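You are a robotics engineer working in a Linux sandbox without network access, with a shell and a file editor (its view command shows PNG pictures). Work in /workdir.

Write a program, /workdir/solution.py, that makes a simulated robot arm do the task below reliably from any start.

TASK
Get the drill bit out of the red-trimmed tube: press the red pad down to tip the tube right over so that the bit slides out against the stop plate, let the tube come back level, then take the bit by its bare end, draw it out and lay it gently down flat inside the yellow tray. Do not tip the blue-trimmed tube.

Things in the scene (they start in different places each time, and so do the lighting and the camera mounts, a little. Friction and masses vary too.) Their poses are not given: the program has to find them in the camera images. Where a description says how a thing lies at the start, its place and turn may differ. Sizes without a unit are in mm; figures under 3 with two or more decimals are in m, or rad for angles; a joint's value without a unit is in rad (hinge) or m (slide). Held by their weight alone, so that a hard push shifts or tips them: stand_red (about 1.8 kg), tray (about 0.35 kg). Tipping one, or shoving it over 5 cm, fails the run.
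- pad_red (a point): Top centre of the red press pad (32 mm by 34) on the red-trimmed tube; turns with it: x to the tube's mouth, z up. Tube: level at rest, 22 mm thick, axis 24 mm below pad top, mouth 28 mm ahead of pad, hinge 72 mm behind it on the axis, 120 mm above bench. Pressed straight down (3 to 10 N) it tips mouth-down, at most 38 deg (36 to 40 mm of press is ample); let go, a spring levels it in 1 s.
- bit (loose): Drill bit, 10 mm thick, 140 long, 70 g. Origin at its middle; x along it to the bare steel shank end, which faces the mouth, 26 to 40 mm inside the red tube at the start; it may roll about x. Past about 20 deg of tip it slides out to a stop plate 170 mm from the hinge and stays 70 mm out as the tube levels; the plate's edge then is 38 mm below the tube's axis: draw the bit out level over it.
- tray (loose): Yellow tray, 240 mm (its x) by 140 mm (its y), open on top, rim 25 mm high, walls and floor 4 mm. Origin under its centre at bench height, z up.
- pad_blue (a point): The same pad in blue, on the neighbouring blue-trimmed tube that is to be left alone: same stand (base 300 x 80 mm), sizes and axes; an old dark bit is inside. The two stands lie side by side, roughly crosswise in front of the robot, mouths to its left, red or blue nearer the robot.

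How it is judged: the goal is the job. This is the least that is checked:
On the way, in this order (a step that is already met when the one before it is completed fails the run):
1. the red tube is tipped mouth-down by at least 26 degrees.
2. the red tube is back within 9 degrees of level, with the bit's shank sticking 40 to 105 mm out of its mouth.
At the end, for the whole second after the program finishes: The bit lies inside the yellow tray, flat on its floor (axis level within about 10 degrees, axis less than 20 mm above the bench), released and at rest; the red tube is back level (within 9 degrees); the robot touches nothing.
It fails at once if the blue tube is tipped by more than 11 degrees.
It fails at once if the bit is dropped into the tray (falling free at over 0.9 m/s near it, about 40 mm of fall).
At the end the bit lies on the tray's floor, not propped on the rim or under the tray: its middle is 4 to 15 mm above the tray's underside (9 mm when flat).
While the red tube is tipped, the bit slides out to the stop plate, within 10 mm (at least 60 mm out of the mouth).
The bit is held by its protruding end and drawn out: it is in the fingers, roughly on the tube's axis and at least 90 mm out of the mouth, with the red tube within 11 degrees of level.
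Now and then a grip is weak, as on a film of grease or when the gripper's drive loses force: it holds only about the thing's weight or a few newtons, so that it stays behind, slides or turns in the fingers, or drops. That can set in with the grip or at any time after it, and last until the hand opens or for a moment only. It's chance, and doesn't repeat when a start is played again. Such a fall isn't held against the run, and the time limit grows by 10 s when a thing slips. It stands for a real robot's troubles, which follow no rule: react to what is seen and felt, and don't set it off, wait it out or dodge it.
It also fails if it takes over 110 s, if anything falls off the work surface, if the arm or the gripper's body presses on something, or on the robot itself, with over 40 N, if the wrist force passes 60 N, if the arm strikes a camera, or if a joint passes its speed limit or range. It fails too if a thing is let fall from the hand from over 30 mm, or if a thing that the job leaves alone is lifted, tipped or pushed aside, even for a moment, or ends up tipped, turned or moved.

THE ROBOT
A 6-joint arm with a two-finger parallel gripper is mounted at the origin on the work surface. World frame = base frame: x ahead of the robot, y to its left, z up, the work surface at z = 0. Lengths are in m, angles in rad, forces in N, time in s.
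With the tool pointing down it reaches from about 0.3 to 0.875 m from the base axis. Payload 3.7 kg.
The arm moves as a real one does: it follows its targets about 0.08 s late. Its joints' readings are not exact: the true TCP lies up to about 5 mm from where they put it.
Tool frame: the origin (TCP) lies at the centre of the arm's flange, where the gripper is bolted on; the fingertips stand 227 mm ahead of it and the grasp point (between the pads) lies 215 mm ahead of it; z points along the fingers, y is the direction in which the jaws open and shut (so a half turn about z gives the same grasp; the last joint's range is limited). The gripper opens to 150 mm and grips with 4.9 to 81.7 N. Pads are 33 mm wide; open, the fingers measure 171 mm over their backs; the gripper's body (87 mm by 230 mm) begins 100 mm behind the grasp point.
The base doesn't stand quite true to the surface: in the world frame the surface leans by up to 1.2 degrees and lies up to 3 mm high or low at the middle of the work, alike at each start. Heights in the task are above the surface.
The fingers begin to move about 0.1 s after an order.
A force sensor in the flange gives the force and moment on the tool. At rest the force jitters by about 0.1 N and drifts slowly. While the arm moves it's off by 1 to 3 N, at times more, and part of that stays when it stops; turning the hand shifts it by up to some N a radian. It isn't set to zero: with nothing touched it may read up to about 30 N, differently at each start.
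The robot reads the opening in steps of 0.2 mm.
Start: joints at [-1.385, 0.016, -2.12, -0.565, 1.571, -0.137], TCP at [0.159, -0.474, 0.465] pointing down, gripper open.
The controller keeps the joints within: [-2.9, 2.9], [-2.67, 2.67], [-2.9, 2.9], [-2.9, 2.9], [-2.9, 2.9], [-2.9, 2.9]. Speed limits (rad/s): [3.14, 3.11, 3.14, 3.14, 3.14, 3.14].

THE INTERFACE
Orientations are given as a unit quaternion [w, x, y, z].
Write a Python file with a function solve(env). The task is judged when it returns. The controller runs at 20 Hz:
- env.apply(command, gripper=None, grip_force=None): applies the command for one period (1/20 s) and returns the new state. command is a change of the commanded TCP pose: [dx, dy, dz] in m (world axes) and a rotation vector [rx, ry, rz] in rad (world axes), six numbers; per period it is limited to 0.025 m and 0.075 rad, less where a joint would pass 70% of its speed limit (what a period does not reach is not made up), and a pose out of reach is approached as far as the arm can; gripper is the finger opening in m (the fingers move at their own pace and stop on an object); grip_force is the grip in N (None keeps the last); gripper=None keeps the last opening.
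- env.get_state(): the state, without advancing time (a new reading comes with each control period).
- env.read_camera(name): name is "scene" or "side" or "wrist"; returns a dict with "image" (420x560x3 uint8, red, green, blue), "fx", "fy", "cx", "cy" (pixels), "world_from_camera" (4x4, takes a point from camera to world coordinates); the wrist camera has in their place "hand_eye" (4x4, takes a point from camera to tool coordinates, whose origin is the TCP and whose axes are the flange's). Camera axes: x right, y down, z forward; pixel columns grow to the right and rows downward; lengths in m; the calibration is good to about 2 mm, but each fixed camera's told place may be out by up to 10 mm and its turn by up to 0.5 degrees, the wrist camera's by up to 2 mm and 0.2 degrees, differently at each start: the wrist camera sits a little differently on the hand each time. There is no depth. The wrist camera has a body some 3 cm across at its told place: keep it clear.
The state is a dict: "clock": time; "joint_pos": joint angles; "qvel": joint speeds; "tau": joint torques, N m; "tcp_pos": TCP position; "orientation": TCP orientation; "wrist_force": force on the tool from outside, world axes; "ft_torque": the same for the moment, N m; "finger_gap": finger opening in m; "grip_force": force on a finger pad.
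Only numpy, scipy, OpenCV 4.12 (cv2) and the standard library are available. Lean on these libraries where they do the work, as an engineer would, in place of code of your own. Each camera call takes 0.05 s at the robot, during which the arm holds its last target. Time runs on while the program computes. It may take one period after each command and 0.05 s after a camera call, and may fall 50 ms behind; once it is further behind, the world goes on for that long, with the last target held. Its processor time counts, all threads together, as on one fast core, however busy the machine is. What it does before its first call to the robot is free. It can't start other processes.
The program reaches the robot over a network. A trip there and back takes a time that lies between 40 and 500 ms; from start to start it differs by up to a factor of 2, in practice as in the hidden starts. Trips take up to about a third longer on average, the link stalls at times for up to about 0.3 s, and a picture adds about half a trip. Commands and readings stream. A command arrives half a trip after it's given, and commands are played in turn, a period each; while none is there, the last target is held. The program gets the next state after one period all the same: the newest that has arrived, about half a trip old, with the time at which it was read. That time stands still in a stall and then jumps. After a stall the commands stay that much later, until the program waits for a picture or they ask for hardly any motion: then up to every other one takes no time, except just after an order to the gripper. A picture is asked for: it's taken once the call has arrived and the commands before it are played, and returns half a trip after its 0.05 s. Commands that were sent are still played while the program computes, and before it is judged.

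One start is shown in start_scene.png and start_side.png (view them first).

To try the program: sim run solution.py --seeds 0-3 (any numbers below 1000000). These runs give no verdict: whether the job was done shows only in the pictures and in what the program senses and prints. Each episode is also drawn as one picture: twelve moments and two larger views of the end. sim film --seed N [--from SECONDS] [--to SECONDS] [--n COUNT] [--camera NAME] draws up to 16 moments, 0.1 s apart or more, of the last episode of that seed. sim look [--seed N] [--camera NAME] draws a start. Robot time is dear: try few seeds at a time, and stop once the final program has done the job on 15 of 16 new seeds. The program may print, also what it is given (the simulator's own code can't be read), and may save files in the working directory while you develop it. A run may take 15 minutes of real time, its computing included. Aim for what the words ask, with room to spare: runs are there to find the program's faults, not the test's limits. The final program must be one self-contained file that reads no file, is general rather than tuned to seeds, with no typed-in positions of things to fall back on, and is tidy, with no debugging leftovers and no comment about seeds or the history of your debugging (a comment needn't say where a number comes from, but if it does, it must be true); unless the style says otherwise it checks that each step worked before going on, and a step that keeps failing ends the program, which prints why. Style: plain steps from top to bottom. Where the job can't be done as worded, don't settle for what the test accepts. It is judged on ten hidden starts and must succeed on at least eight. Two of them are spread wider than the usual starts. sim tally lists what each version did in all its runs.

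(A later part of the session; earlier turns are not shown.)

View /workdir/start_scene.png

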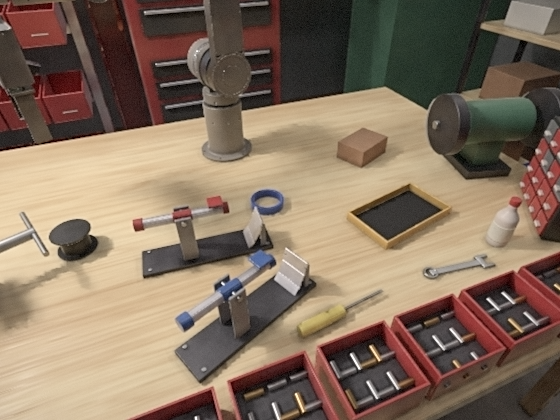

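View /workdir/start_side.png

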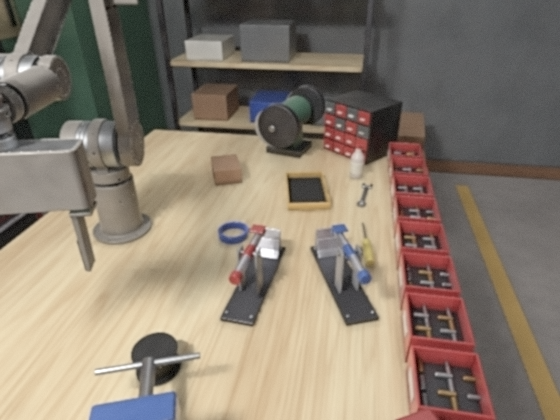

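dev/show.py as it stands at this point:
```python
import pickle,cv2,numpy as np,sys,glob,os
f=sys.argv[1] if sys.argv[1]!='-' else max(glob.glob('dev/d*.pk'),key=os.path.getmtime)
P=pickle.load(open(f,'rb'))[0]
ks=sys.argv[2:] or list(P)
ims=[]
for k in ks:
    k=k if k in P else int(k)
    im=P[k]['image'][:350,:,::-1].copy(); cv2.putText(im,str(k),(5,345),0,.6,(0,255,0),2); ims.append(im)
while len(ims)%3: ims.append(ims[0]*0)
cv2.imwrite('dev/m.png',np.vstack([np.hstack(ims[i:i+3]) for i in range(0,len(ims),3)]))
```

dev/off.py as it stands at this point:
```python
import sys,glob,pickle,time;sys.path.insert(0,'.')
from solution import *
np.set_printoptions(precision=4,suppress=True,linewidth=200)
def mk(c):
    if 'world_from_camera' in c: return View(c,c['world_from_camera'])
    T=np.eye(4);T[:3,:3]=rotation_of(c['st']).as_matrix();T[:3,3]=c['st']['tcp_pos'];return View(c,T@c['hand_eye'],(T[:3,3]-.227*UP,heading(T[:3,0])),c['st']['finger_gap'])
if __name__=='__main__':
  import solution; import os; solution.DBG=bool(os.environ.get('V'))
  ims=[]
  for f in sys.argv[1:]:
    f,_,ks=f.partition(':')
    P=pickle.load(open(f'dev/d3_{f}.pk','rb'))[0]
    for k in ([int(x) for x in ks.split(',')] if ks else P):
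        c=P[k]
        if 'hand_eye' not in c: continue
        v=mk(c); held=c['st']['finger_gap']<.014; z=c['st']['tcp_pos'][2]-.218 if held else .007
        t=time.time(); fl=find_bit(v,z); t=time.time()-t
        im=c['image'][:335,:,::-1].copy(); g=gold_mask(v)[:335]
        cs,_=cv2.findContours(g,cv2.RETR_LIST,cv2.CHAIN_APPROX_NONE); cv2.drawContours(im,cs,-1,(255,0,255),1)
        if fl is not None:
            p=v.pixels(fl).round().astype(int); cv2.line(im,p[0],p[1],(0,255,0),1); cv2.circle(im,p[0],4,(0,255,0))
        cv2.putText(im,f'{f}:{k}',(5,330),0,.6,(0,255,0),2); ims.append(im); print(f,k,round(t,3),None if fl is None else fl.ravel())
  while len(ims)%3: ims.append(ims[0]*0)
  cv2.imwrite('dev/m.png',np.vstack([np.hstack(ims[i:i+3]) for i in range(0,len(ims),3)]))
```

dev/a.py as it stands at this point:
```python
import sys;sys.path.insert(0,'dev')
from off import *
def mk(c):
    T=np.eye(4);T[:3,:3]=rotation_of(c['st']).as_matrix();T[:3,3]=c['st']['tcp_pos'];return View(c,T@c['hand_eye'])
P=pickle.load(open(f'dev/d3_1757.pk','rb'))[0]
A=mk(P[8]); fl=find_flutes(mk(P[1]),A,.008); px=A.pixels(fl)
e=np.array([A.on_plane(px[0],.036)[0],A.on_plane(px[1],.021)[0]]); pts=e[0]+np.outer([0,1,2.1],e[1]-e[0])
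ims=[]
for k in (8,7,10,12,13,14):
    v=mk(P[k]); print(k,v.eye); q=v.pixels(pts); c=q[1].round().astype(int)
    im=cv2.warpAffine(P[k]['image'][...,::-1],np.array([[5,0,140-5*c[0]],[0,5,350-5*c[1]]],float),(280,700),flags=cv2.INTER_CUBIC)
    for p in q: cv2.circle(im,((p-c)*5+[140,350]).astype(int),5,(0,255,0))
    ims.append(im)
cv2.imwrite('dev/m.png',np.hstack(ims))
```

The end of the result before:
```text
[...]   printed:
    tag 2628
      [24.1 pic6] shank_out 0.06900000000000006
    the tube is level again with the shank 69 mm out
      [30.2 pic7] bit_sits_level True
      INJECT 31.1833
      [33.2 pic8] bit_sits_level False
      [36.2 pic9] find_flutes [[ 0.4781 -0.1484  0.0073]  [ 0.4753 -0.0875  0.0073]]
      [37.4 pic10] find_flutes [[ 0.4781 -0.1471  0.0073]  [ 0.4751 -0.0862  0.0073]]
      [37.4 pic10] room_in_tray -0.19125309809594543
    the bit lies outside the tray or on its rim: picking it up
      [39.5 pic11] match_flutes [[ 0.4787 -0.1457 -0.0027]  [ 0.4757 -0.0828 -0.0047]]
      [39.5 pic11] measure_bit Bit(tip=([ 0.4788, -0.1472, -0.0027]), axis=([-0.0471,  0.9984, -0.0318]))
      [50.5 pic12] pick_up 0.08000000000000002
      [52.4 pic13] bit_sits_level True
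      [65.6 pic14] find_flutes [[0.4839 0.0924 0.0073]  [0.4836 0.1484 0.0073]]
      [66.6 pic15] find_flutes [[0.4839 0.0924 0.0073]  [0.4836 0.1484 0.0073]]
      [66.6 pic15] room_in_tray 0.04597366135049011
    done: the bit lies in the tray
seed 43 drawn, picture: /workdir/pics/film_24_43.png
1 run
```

```bash
cd /workdir; sim film --seed 42 --from 28 --to 43 --n 16; sim film --seed 42 --from 12 --to 22 --n 8; python3 dev/show.py dev/d3_4044.pk 6 7 8;cp dev/m.png dev/m2.png; python3 dev/show.py dev/d3_2628.pk 2 3 9 11 12 13;  python3 -c "
import numpy as np,pickle,cv2
cv2.imwrite('dev/m.png',np.vstack([cv2.imread('dev/m2.png'),cv2.imread('dev/m.png')]))
np.set_printoptions(precision=4,suppress=True,linewidth=200)
P,l=pickle.load(open('dev/d3_4044.pk','rb'))
for c,k,s in l[::6]:
  if 26<s['clock']<42: print(s['clock'],s['tcp_pos']-[0,0,.227],s['wrist_force'].round(1),round(s['finger_gap'],4),round(s['grip_force'],2))
"
```

View /workdir/dev/m.png

View /workdir/pics/part_3_42.png

```text
picture: /workdir/pics/part_3_42.png
picture: /workdir/pics/part_4_42.png
26.1417 [ 0.4947 -0.1216  0.1022] [-3.4 -3.7 -0.1] 0.0096 16.0
26.4583 [ 0.4941 -0.112   0.1022] [-2.9 -3.4 -0.3] 0.0096 16.0
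26.775 [ 0.4931 -0.0932  0.1022] [-3.5 -3.8  0.8] 0.0096 16.0
27.0667 [ 0.4918 -0.071   0.1022] [-3.3 -4.1  1. ] 0.0096 16.0
27.3667 [ 0.4904 -0.0485  0.1022] [-3.7 -3.7  0.5] 0.0097 4.98
27.6583 [ 0.4894 -0.0314  0.1023] [-3.1 -4.4  0.6] 0.0099 1.45
28.75 [ 0.4888 -0.0219  0.1022] [-3.5 -3.7  0.3] 0.0099 1.5
29.0917 [ 0.4888 -0.0219  0.1023] [-3.3 -3.6  0.2] 0.0099 1.5
29.2583 [ 0.488  -0.0217  0.1098] [-4.2 -3.1 -1. ] 0.0099 1.4
29.7 [ 0.4885 -0.0218  0.1804] [-3.2 -2.1  0.8] 0.0099 1.23
29.9833 [ 0.4891 -0.0213  0.1896] [-3.2 -3.9  1.4] 0.0099 1.2
30.2333 [0.4965 0.0053 0.1901] [-2.7 -5.3 -0.6] 0.0099 1.2
30.5083 [0.5162 0.0724 0.1901] [-4.  -3.4  0.5] 0.0099 1.2
31.8417 [0.5487 0.1808 0.19  ] [-3.6 -3.6  0.2] 0.0096 16.0
32.1333 [0.5487 0.1808 0.1902] [-3.6 -3.6  0.4] 0.0096 16.0
32.4167 [0.5487 0.1808 0.1751] [-3.2 -4.1  1.5] 0.0096 16.0
32.75 [0.5486 0.1808 0.1273] [-3.5 -2.6 -0.2] 0.0096 16.0
33.0333 [0.5499 0.181  0.1028] [-6.6 -5.5 19.3] 0.0101 16.22
33.2667 [0.5492 0.1809 0.0963] [-2.9 -3.9  6.8] 0.0097 6.0
33.5417 [0.5485 0.1831 0.0963] [-3.  -4.5  6.3] 0.0097 6.0
33.9167 [0.5465 0.1955 0.0951] [-2.9 -3.7  6.2] 0.0097 6.0
34.2083 [0.5442 0.2091 0.0922] [-2.7 -2.7  5.7] 0.0097 6.0
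34.5083 [0.5415 0.2252 0.0862] [-3.4 -3.4  4. ] 0.0097 6.0
34.7917 [0.5389 0.241  0.0773] [-3.  -3.4  2.4] 0.0097 6.0
35.0917 [0.5366 0.2558 0.0655] [-3.  -4.1  1.8] 0.0097 6.0
35.4333 [0.5347 0.2682 0.0496] [-3.  -3.6  2.3] 0.0097 6.0
35.7333 [0.5337 0.2746 0.0359] [-2.8 -4.1  1.5] 0.0097 6.0
36.025 [0.5333 0.2776 0.0246] [-3.8 -3.8  1.1] 0.0097 6.0
36.2833 [0.5333 0.2785 0.0176] [-4.  -3.5  1.4] 0.0097 6.0
36.65 [0.5332 0.2787 0.0128] [-3.1 -3.3  0.8] 0.0097 6.0
36.9417 [0.5331 0.2786 0.0126] [-3.  -3.4  0.9] 0.0097 6.0
37.2417 [0.5331 0.2786 0.0125] [-2.9 -3.5  1.1] 0.0097 6.0
37.5583 [0.5331 0.2787 0.012 ] [-3.  -3.7  1. ] 0.0097 6.0
37.7583 [0.533  0.2786 0.0106] [-3.  -4.   1.5] 0.0097 6.0
38.1083 [0.533  0.2786 0.0107] [-3.3 -3.9  1.6] 0.0097 6.0
38.3917 [0.5331 0.2787 0.0096] [-3.4 -3.4  1.4] 0.0097 6.0
38.6333 [0.5331 0.2787 0.0088] [-2.6 -3.6  1.5] 0.0097 6.0
39.0 [0.533  0.2787 0.0085] [-3.2 -3.9  1.6] 0.0097 6.0
39.2667 [0.533  0.2786 0.007 ] [-3.  -3.6  1.5] 0.0097 6.0
39.6417 [0.533  0.2787 0.007 ] [-3.2 -4.3  1.5] 0.0097 6.0
39.9583 [0.5331 0.2787 0.0056] [-4.3 -4.5  4.8] 0.0097 6.0
40.175 [0.5331 0.2787 0.0056] [-4.  -4.6  4.9] 0.0097 6.0
40.55 [0.5329 0.2786 0.0053] [-3.3 -3.6  0.3] 0.0097 6.0
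40.8 [0.5329 0.2786 0.006 ] [-3.3 -3.8  1. ] 0.0244 0.0
41.0833 [0.5329 0.2786 0.0064] [-3.6 -3.8  0.9] 0.0299 0.0
41.4083 [0.5328 0.2786 0.0075] [-3.5 -3.9  0. ] 0.0299 0.0
41.5917 [0.5329 0.2786 0.015 ] [-2.5 -4.2  1. ] 0.0299 0.0
41.9833 [0.5331 0.2787 0.0349] [-3.9 -3.4  0.9] 0.0299 0.0
```

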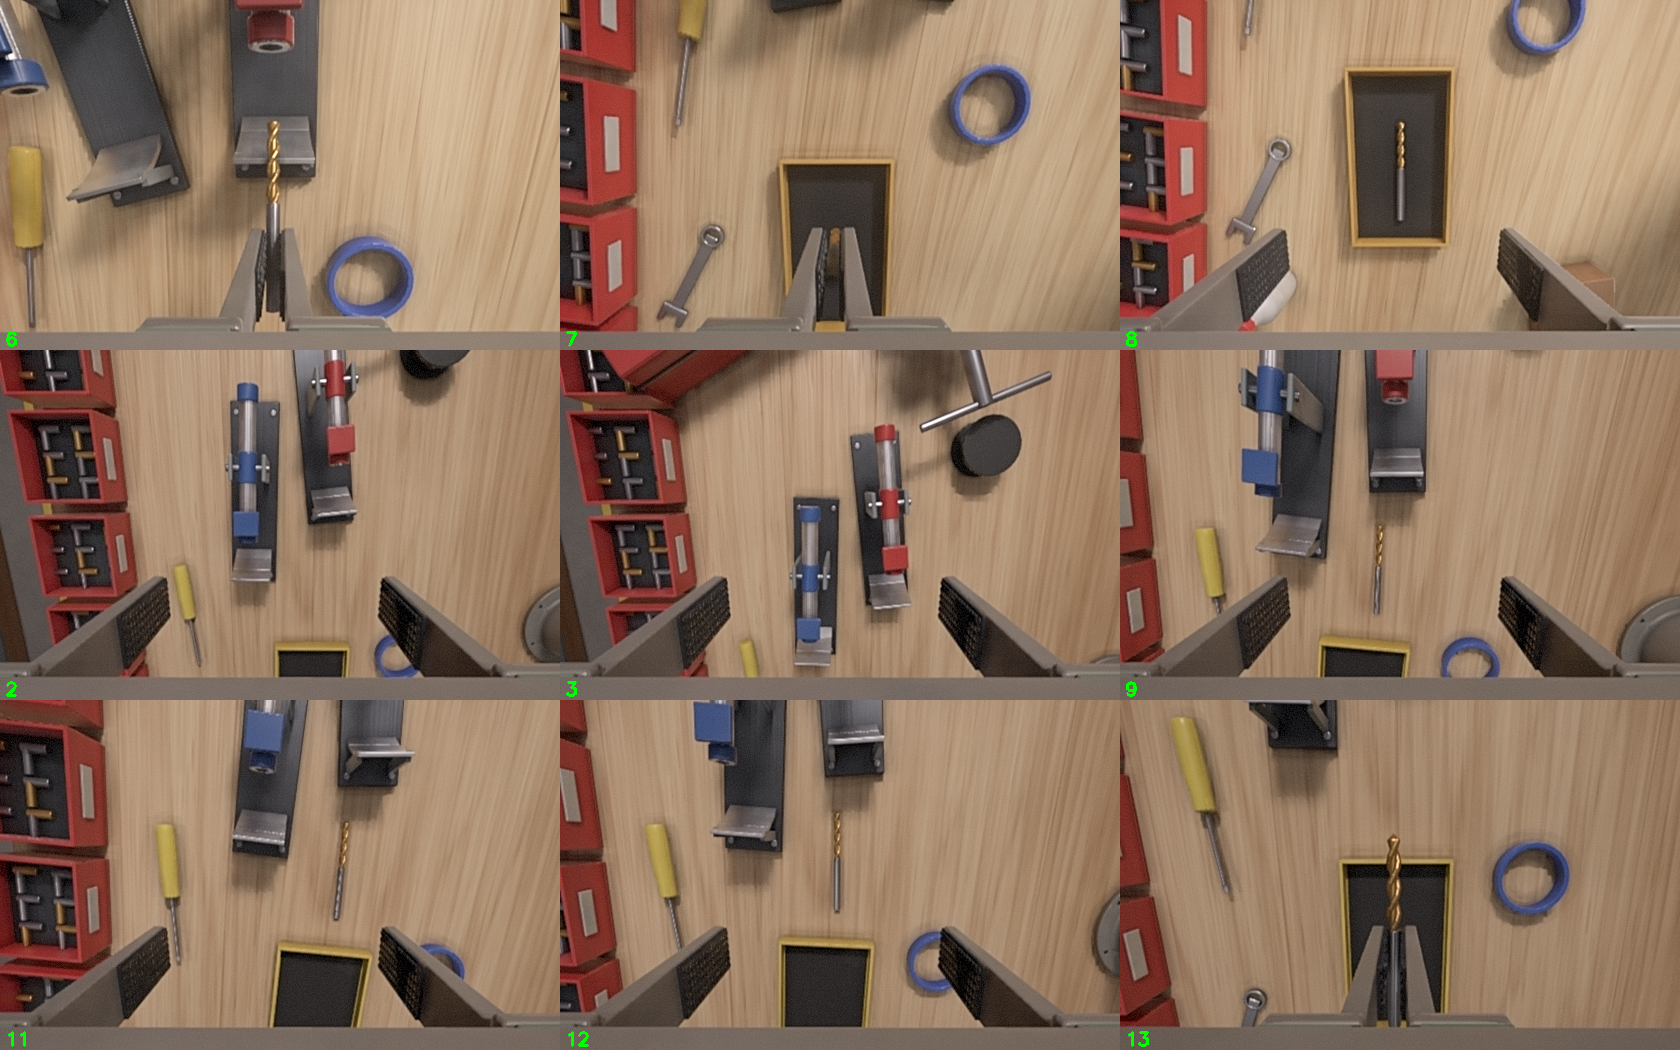

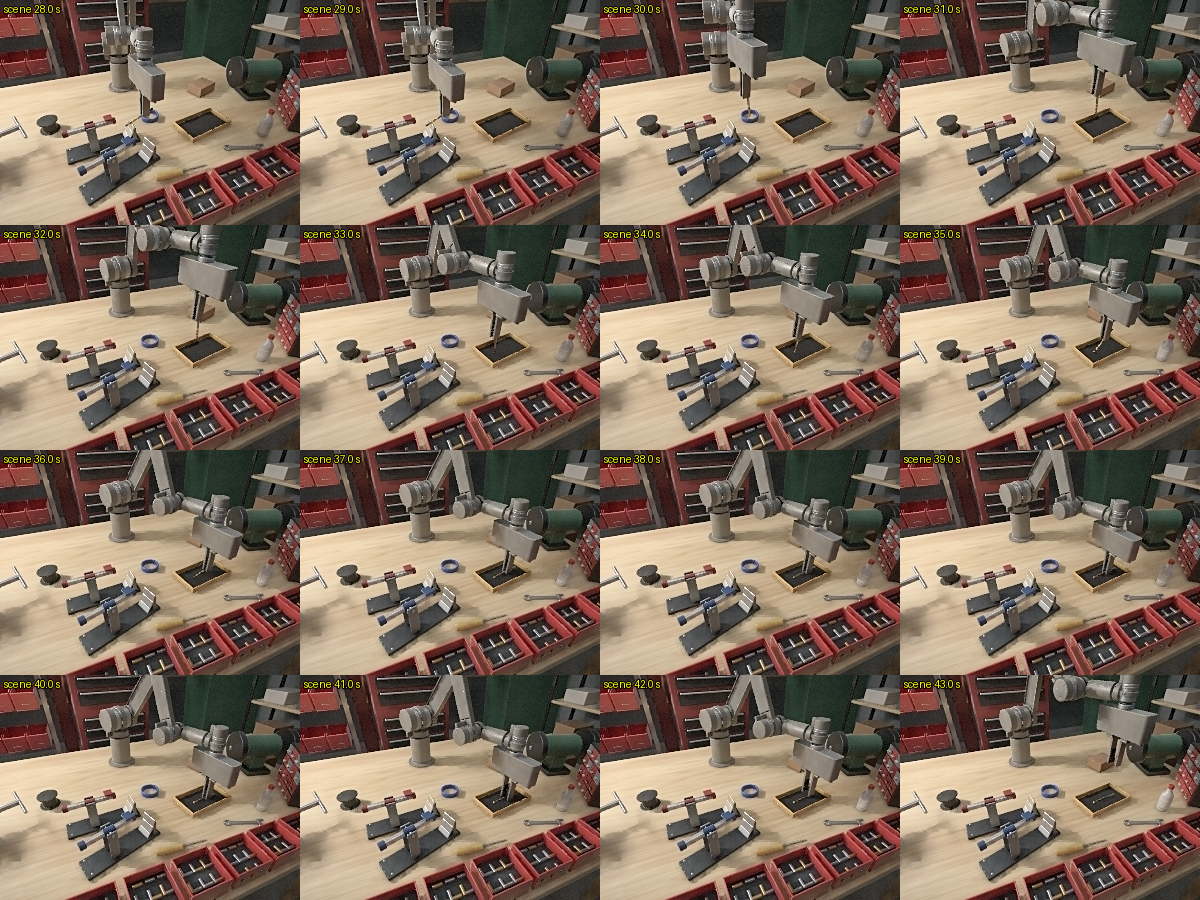

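```bash
cd /workdir; cat > dev/a.py <<'E'
import sys;sys.path.insert(0,'dev')
from off import *
def mk(c):
    if 'world_from_camera' in c: return View(c,c['world_from_camera'])
    T=np.eye(4);T[:3,:3]=rotation_of(c['st']).as_matrix();T[:3,3]=c['st']['tcp_pos'];return View(c,T@c['hand_eye'])
for f in sorted(glob.glob('dev/d3_*')):
    P=pickle.load(open(f,'rb'))[0]
    r=[find_tube(mk(P[k]),-.005,'blue') for k in range(5)]
    rr=[find_tube(mk(P[k]),-.005) for k in range(5)]
    print(f,[None if t is None else tuple(t.hinge[:2].round(3).tolist()) for t in r],[int(t is not None) for t in rr], find_tray(mk(P[1]),0).centre[:2])
    lv=[]
    for k,c in P.items():
        if abs(c['st']['finger_gap']-.0097)<.001:
            v=mk(c); tips=c['st']['tcp_pos']-.227*UP; yaw=heading(rotation_of(c['st']).apply([1,0,0])); b=np.arange(-25,95)*.001
            g=v.sample(gold_mask(v),strip(tips+.009*UP,direction(yaw),.099-b,np.arange(-5,6)*.001)).mean(axis=1)>.3
            lv.append(round(float(np.mean(g==((b>0)&(b<.066)))),2))
    print('    level',lv)
P=pickle.load(open('dev/d3_1757.pk','rb'))[0]
cv2.imwrite('dev/m.png',cv2.resize(np.hstack([P[0]['image'][60:280,340:],P[1]['image'][130:350,60:500]])[...,::-1],None,fx=2.5,fy=2.5))
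print(P[0]['world_from_camera'])
E
python3 dev/a.py
```

View /workdir/dev/m.png

```text
dev/d3_1248.pk [None, None, (0.408, -0.212), (0.407, -0.214), (0.408, -0.213)] [1, 0, 1, 1, 1] [0.5539 0.345 ]
    level [0.97, 0.97]
dev/d3_1360.pk [None, None, (0.665, -0.243), None, None] [0, 0, 1, 1, 0] [0.4654 0.3596]
    level [0.99, 0.98]
dev/d3_1668.pk [None, None, (0.511, -0.209), None, None] [1, 0, 1, 1, 0] [0.4965 0.239 ]
    level [0.75, 0.51, 0.48]
dev/d3_1757.pk [None, None, None, None, None] [1, 0, 1, 1, 0] [0.5255 0.388 ]
    level [0.99, 0.6]
dev/d3_2103.pk [None, None, (0.416, -0.142), None, None] [1, 0, 1, 1, 0] [0.4755 0.317 ]
    level [0.97, 0.98]
dev/d3_240.pk [None, None, (0.665, -0.218), None, None] [1, 0, 1, 1, 1] [0.4387 0.251 ]
    level [0.98, 0.98]
dev/d3_2534.pk [None, None, (0.484, -0.188), (0.483, -0.189), None] [1, 0, 1, 1, 0] [0.5805 0.1436]
    level [0.99, 0.99]
dev/d3_2628.pk [None, None, (0.589, -0.28), (0.59, -0.278), (0.587, -0.279)] [1, 0, 0, 1, 1] [0.4863 0.1576]
    level [0.97, 0.71]
dev/d3_2952.pk [None, None, (0.39, -0.249), None, None] [1, 0, 1, 1, 0] [0.5066 0.2901]
    level [0.99, 0.99]
dev/d3_3244.pk [(0.596, -0.098), None, (0.605, -0.09), None, None] [0, 0, 0, 1, 1] [0.591 0.336]
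    level [1.0, 0.73]
dev/d3_3426.pk [None, None, (0.561, -0.24), None, None] [0, 0, 1, 1, 0] [0.5296 0.3343]
    level [0.97, 0.97]
dev/d3_4044.pk [None, None, None, None, None] [1, 0, 1, 1, 0] [0.5376 0.25  ]
    level [0.88, 0.44]
dev/d3_4516.pk [None, None, None, None, None] [1, 0, 1, 1, 0] [0.4235 0.1785]
    level [1.0, 0.99]
dev/d3_471.pk [None, None, (0.485, -0.17), None, None] [1, 0, 1, 1, 0] [0.5732 0.2608]
    level [0.98, 0.98]
dev/d3_4808.pk [None, None, None, None, None] [1, 0, 1, 1, 0] [0.5325 0.1448]
    level [0.98, 0.55]
dev/d3_6763.pk [None, None, (0.703, -0.194), None, None] [1, 0, 1, 1, 0] [0.5766 0.2188]
    level [1.0, 0.99]
dev/d3_995.pk [None, None, None, None, None] [1, 0, 1, 1, 0] [0.5781 0.1956]
    level [0.9, 0.92]
[[ 0.3814  0.5587 -0.7365  1.0821]
 [ 0.9244 -0.2346  0.3007 -0.2538]
 [-0.0048 -0.7955 -0.606   0.5872]
 [ 0.      0.      0.      1.    ]]
```

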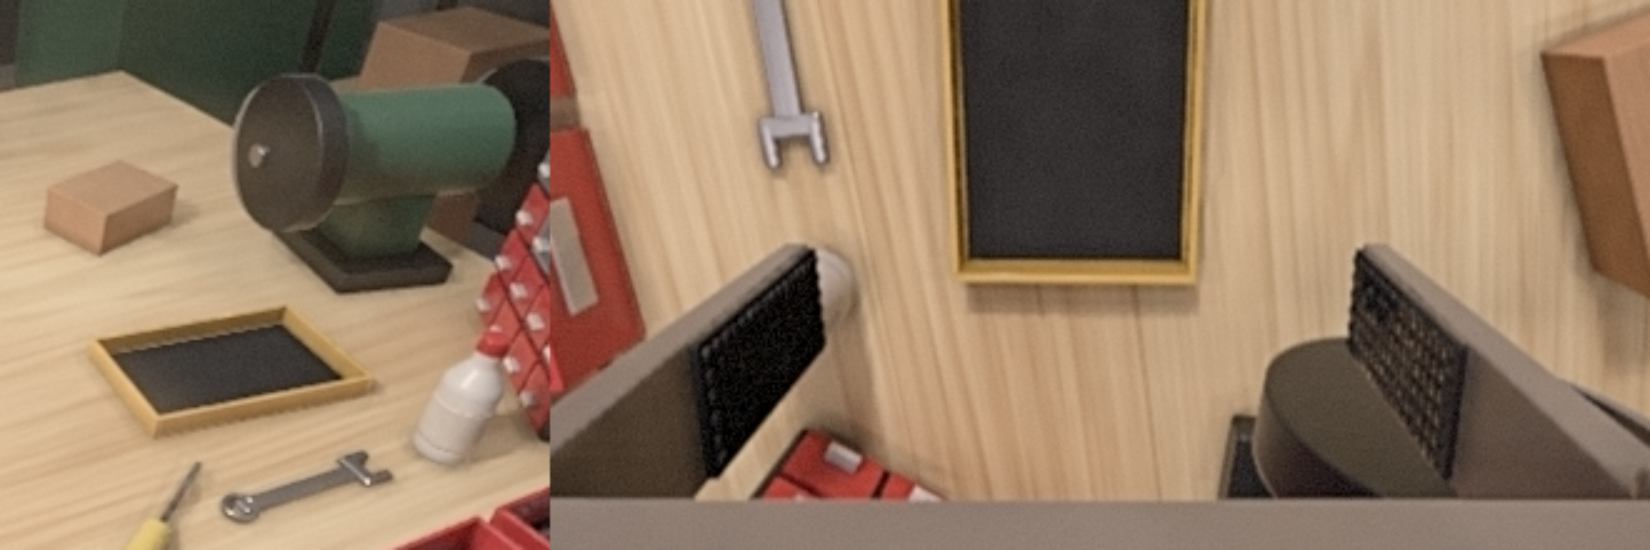

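```bash
cd /workdir; sim look --seed 1 --camera side; python3 - <<'E'
import cv2,numpy as np,pickle,glob,os
f=max(glob.glob('pics/look_*'),key=os.path.getmtime)
a=cv2.imread('pics/look_1.png')[50:270,380:560]; b=cv2.imread(f)[40:260,230:440]
top=cv2.resize(np.hstack([a,b]),None,fx=4,fy=4,interpolation=cv2.INTER_CUBIC)
ims=[pickle.load(open(f'dev/d3_{t}.pk','rb'))[0][2]['image'][:330,:,::-1] for t in (1757,4044,4516,4808,995,471)]
cv2.imwrite('dev/m.png',top); cv2.imwrite('dev/m2.png',np.vstack([np.hstack(ims[:3]),np.hstack(ims[3:])]))
E
```

View /workdir/dev/m.png

View /workdir/dev/m2.png

```text
picture: /workdir/pics/look_17.png
```

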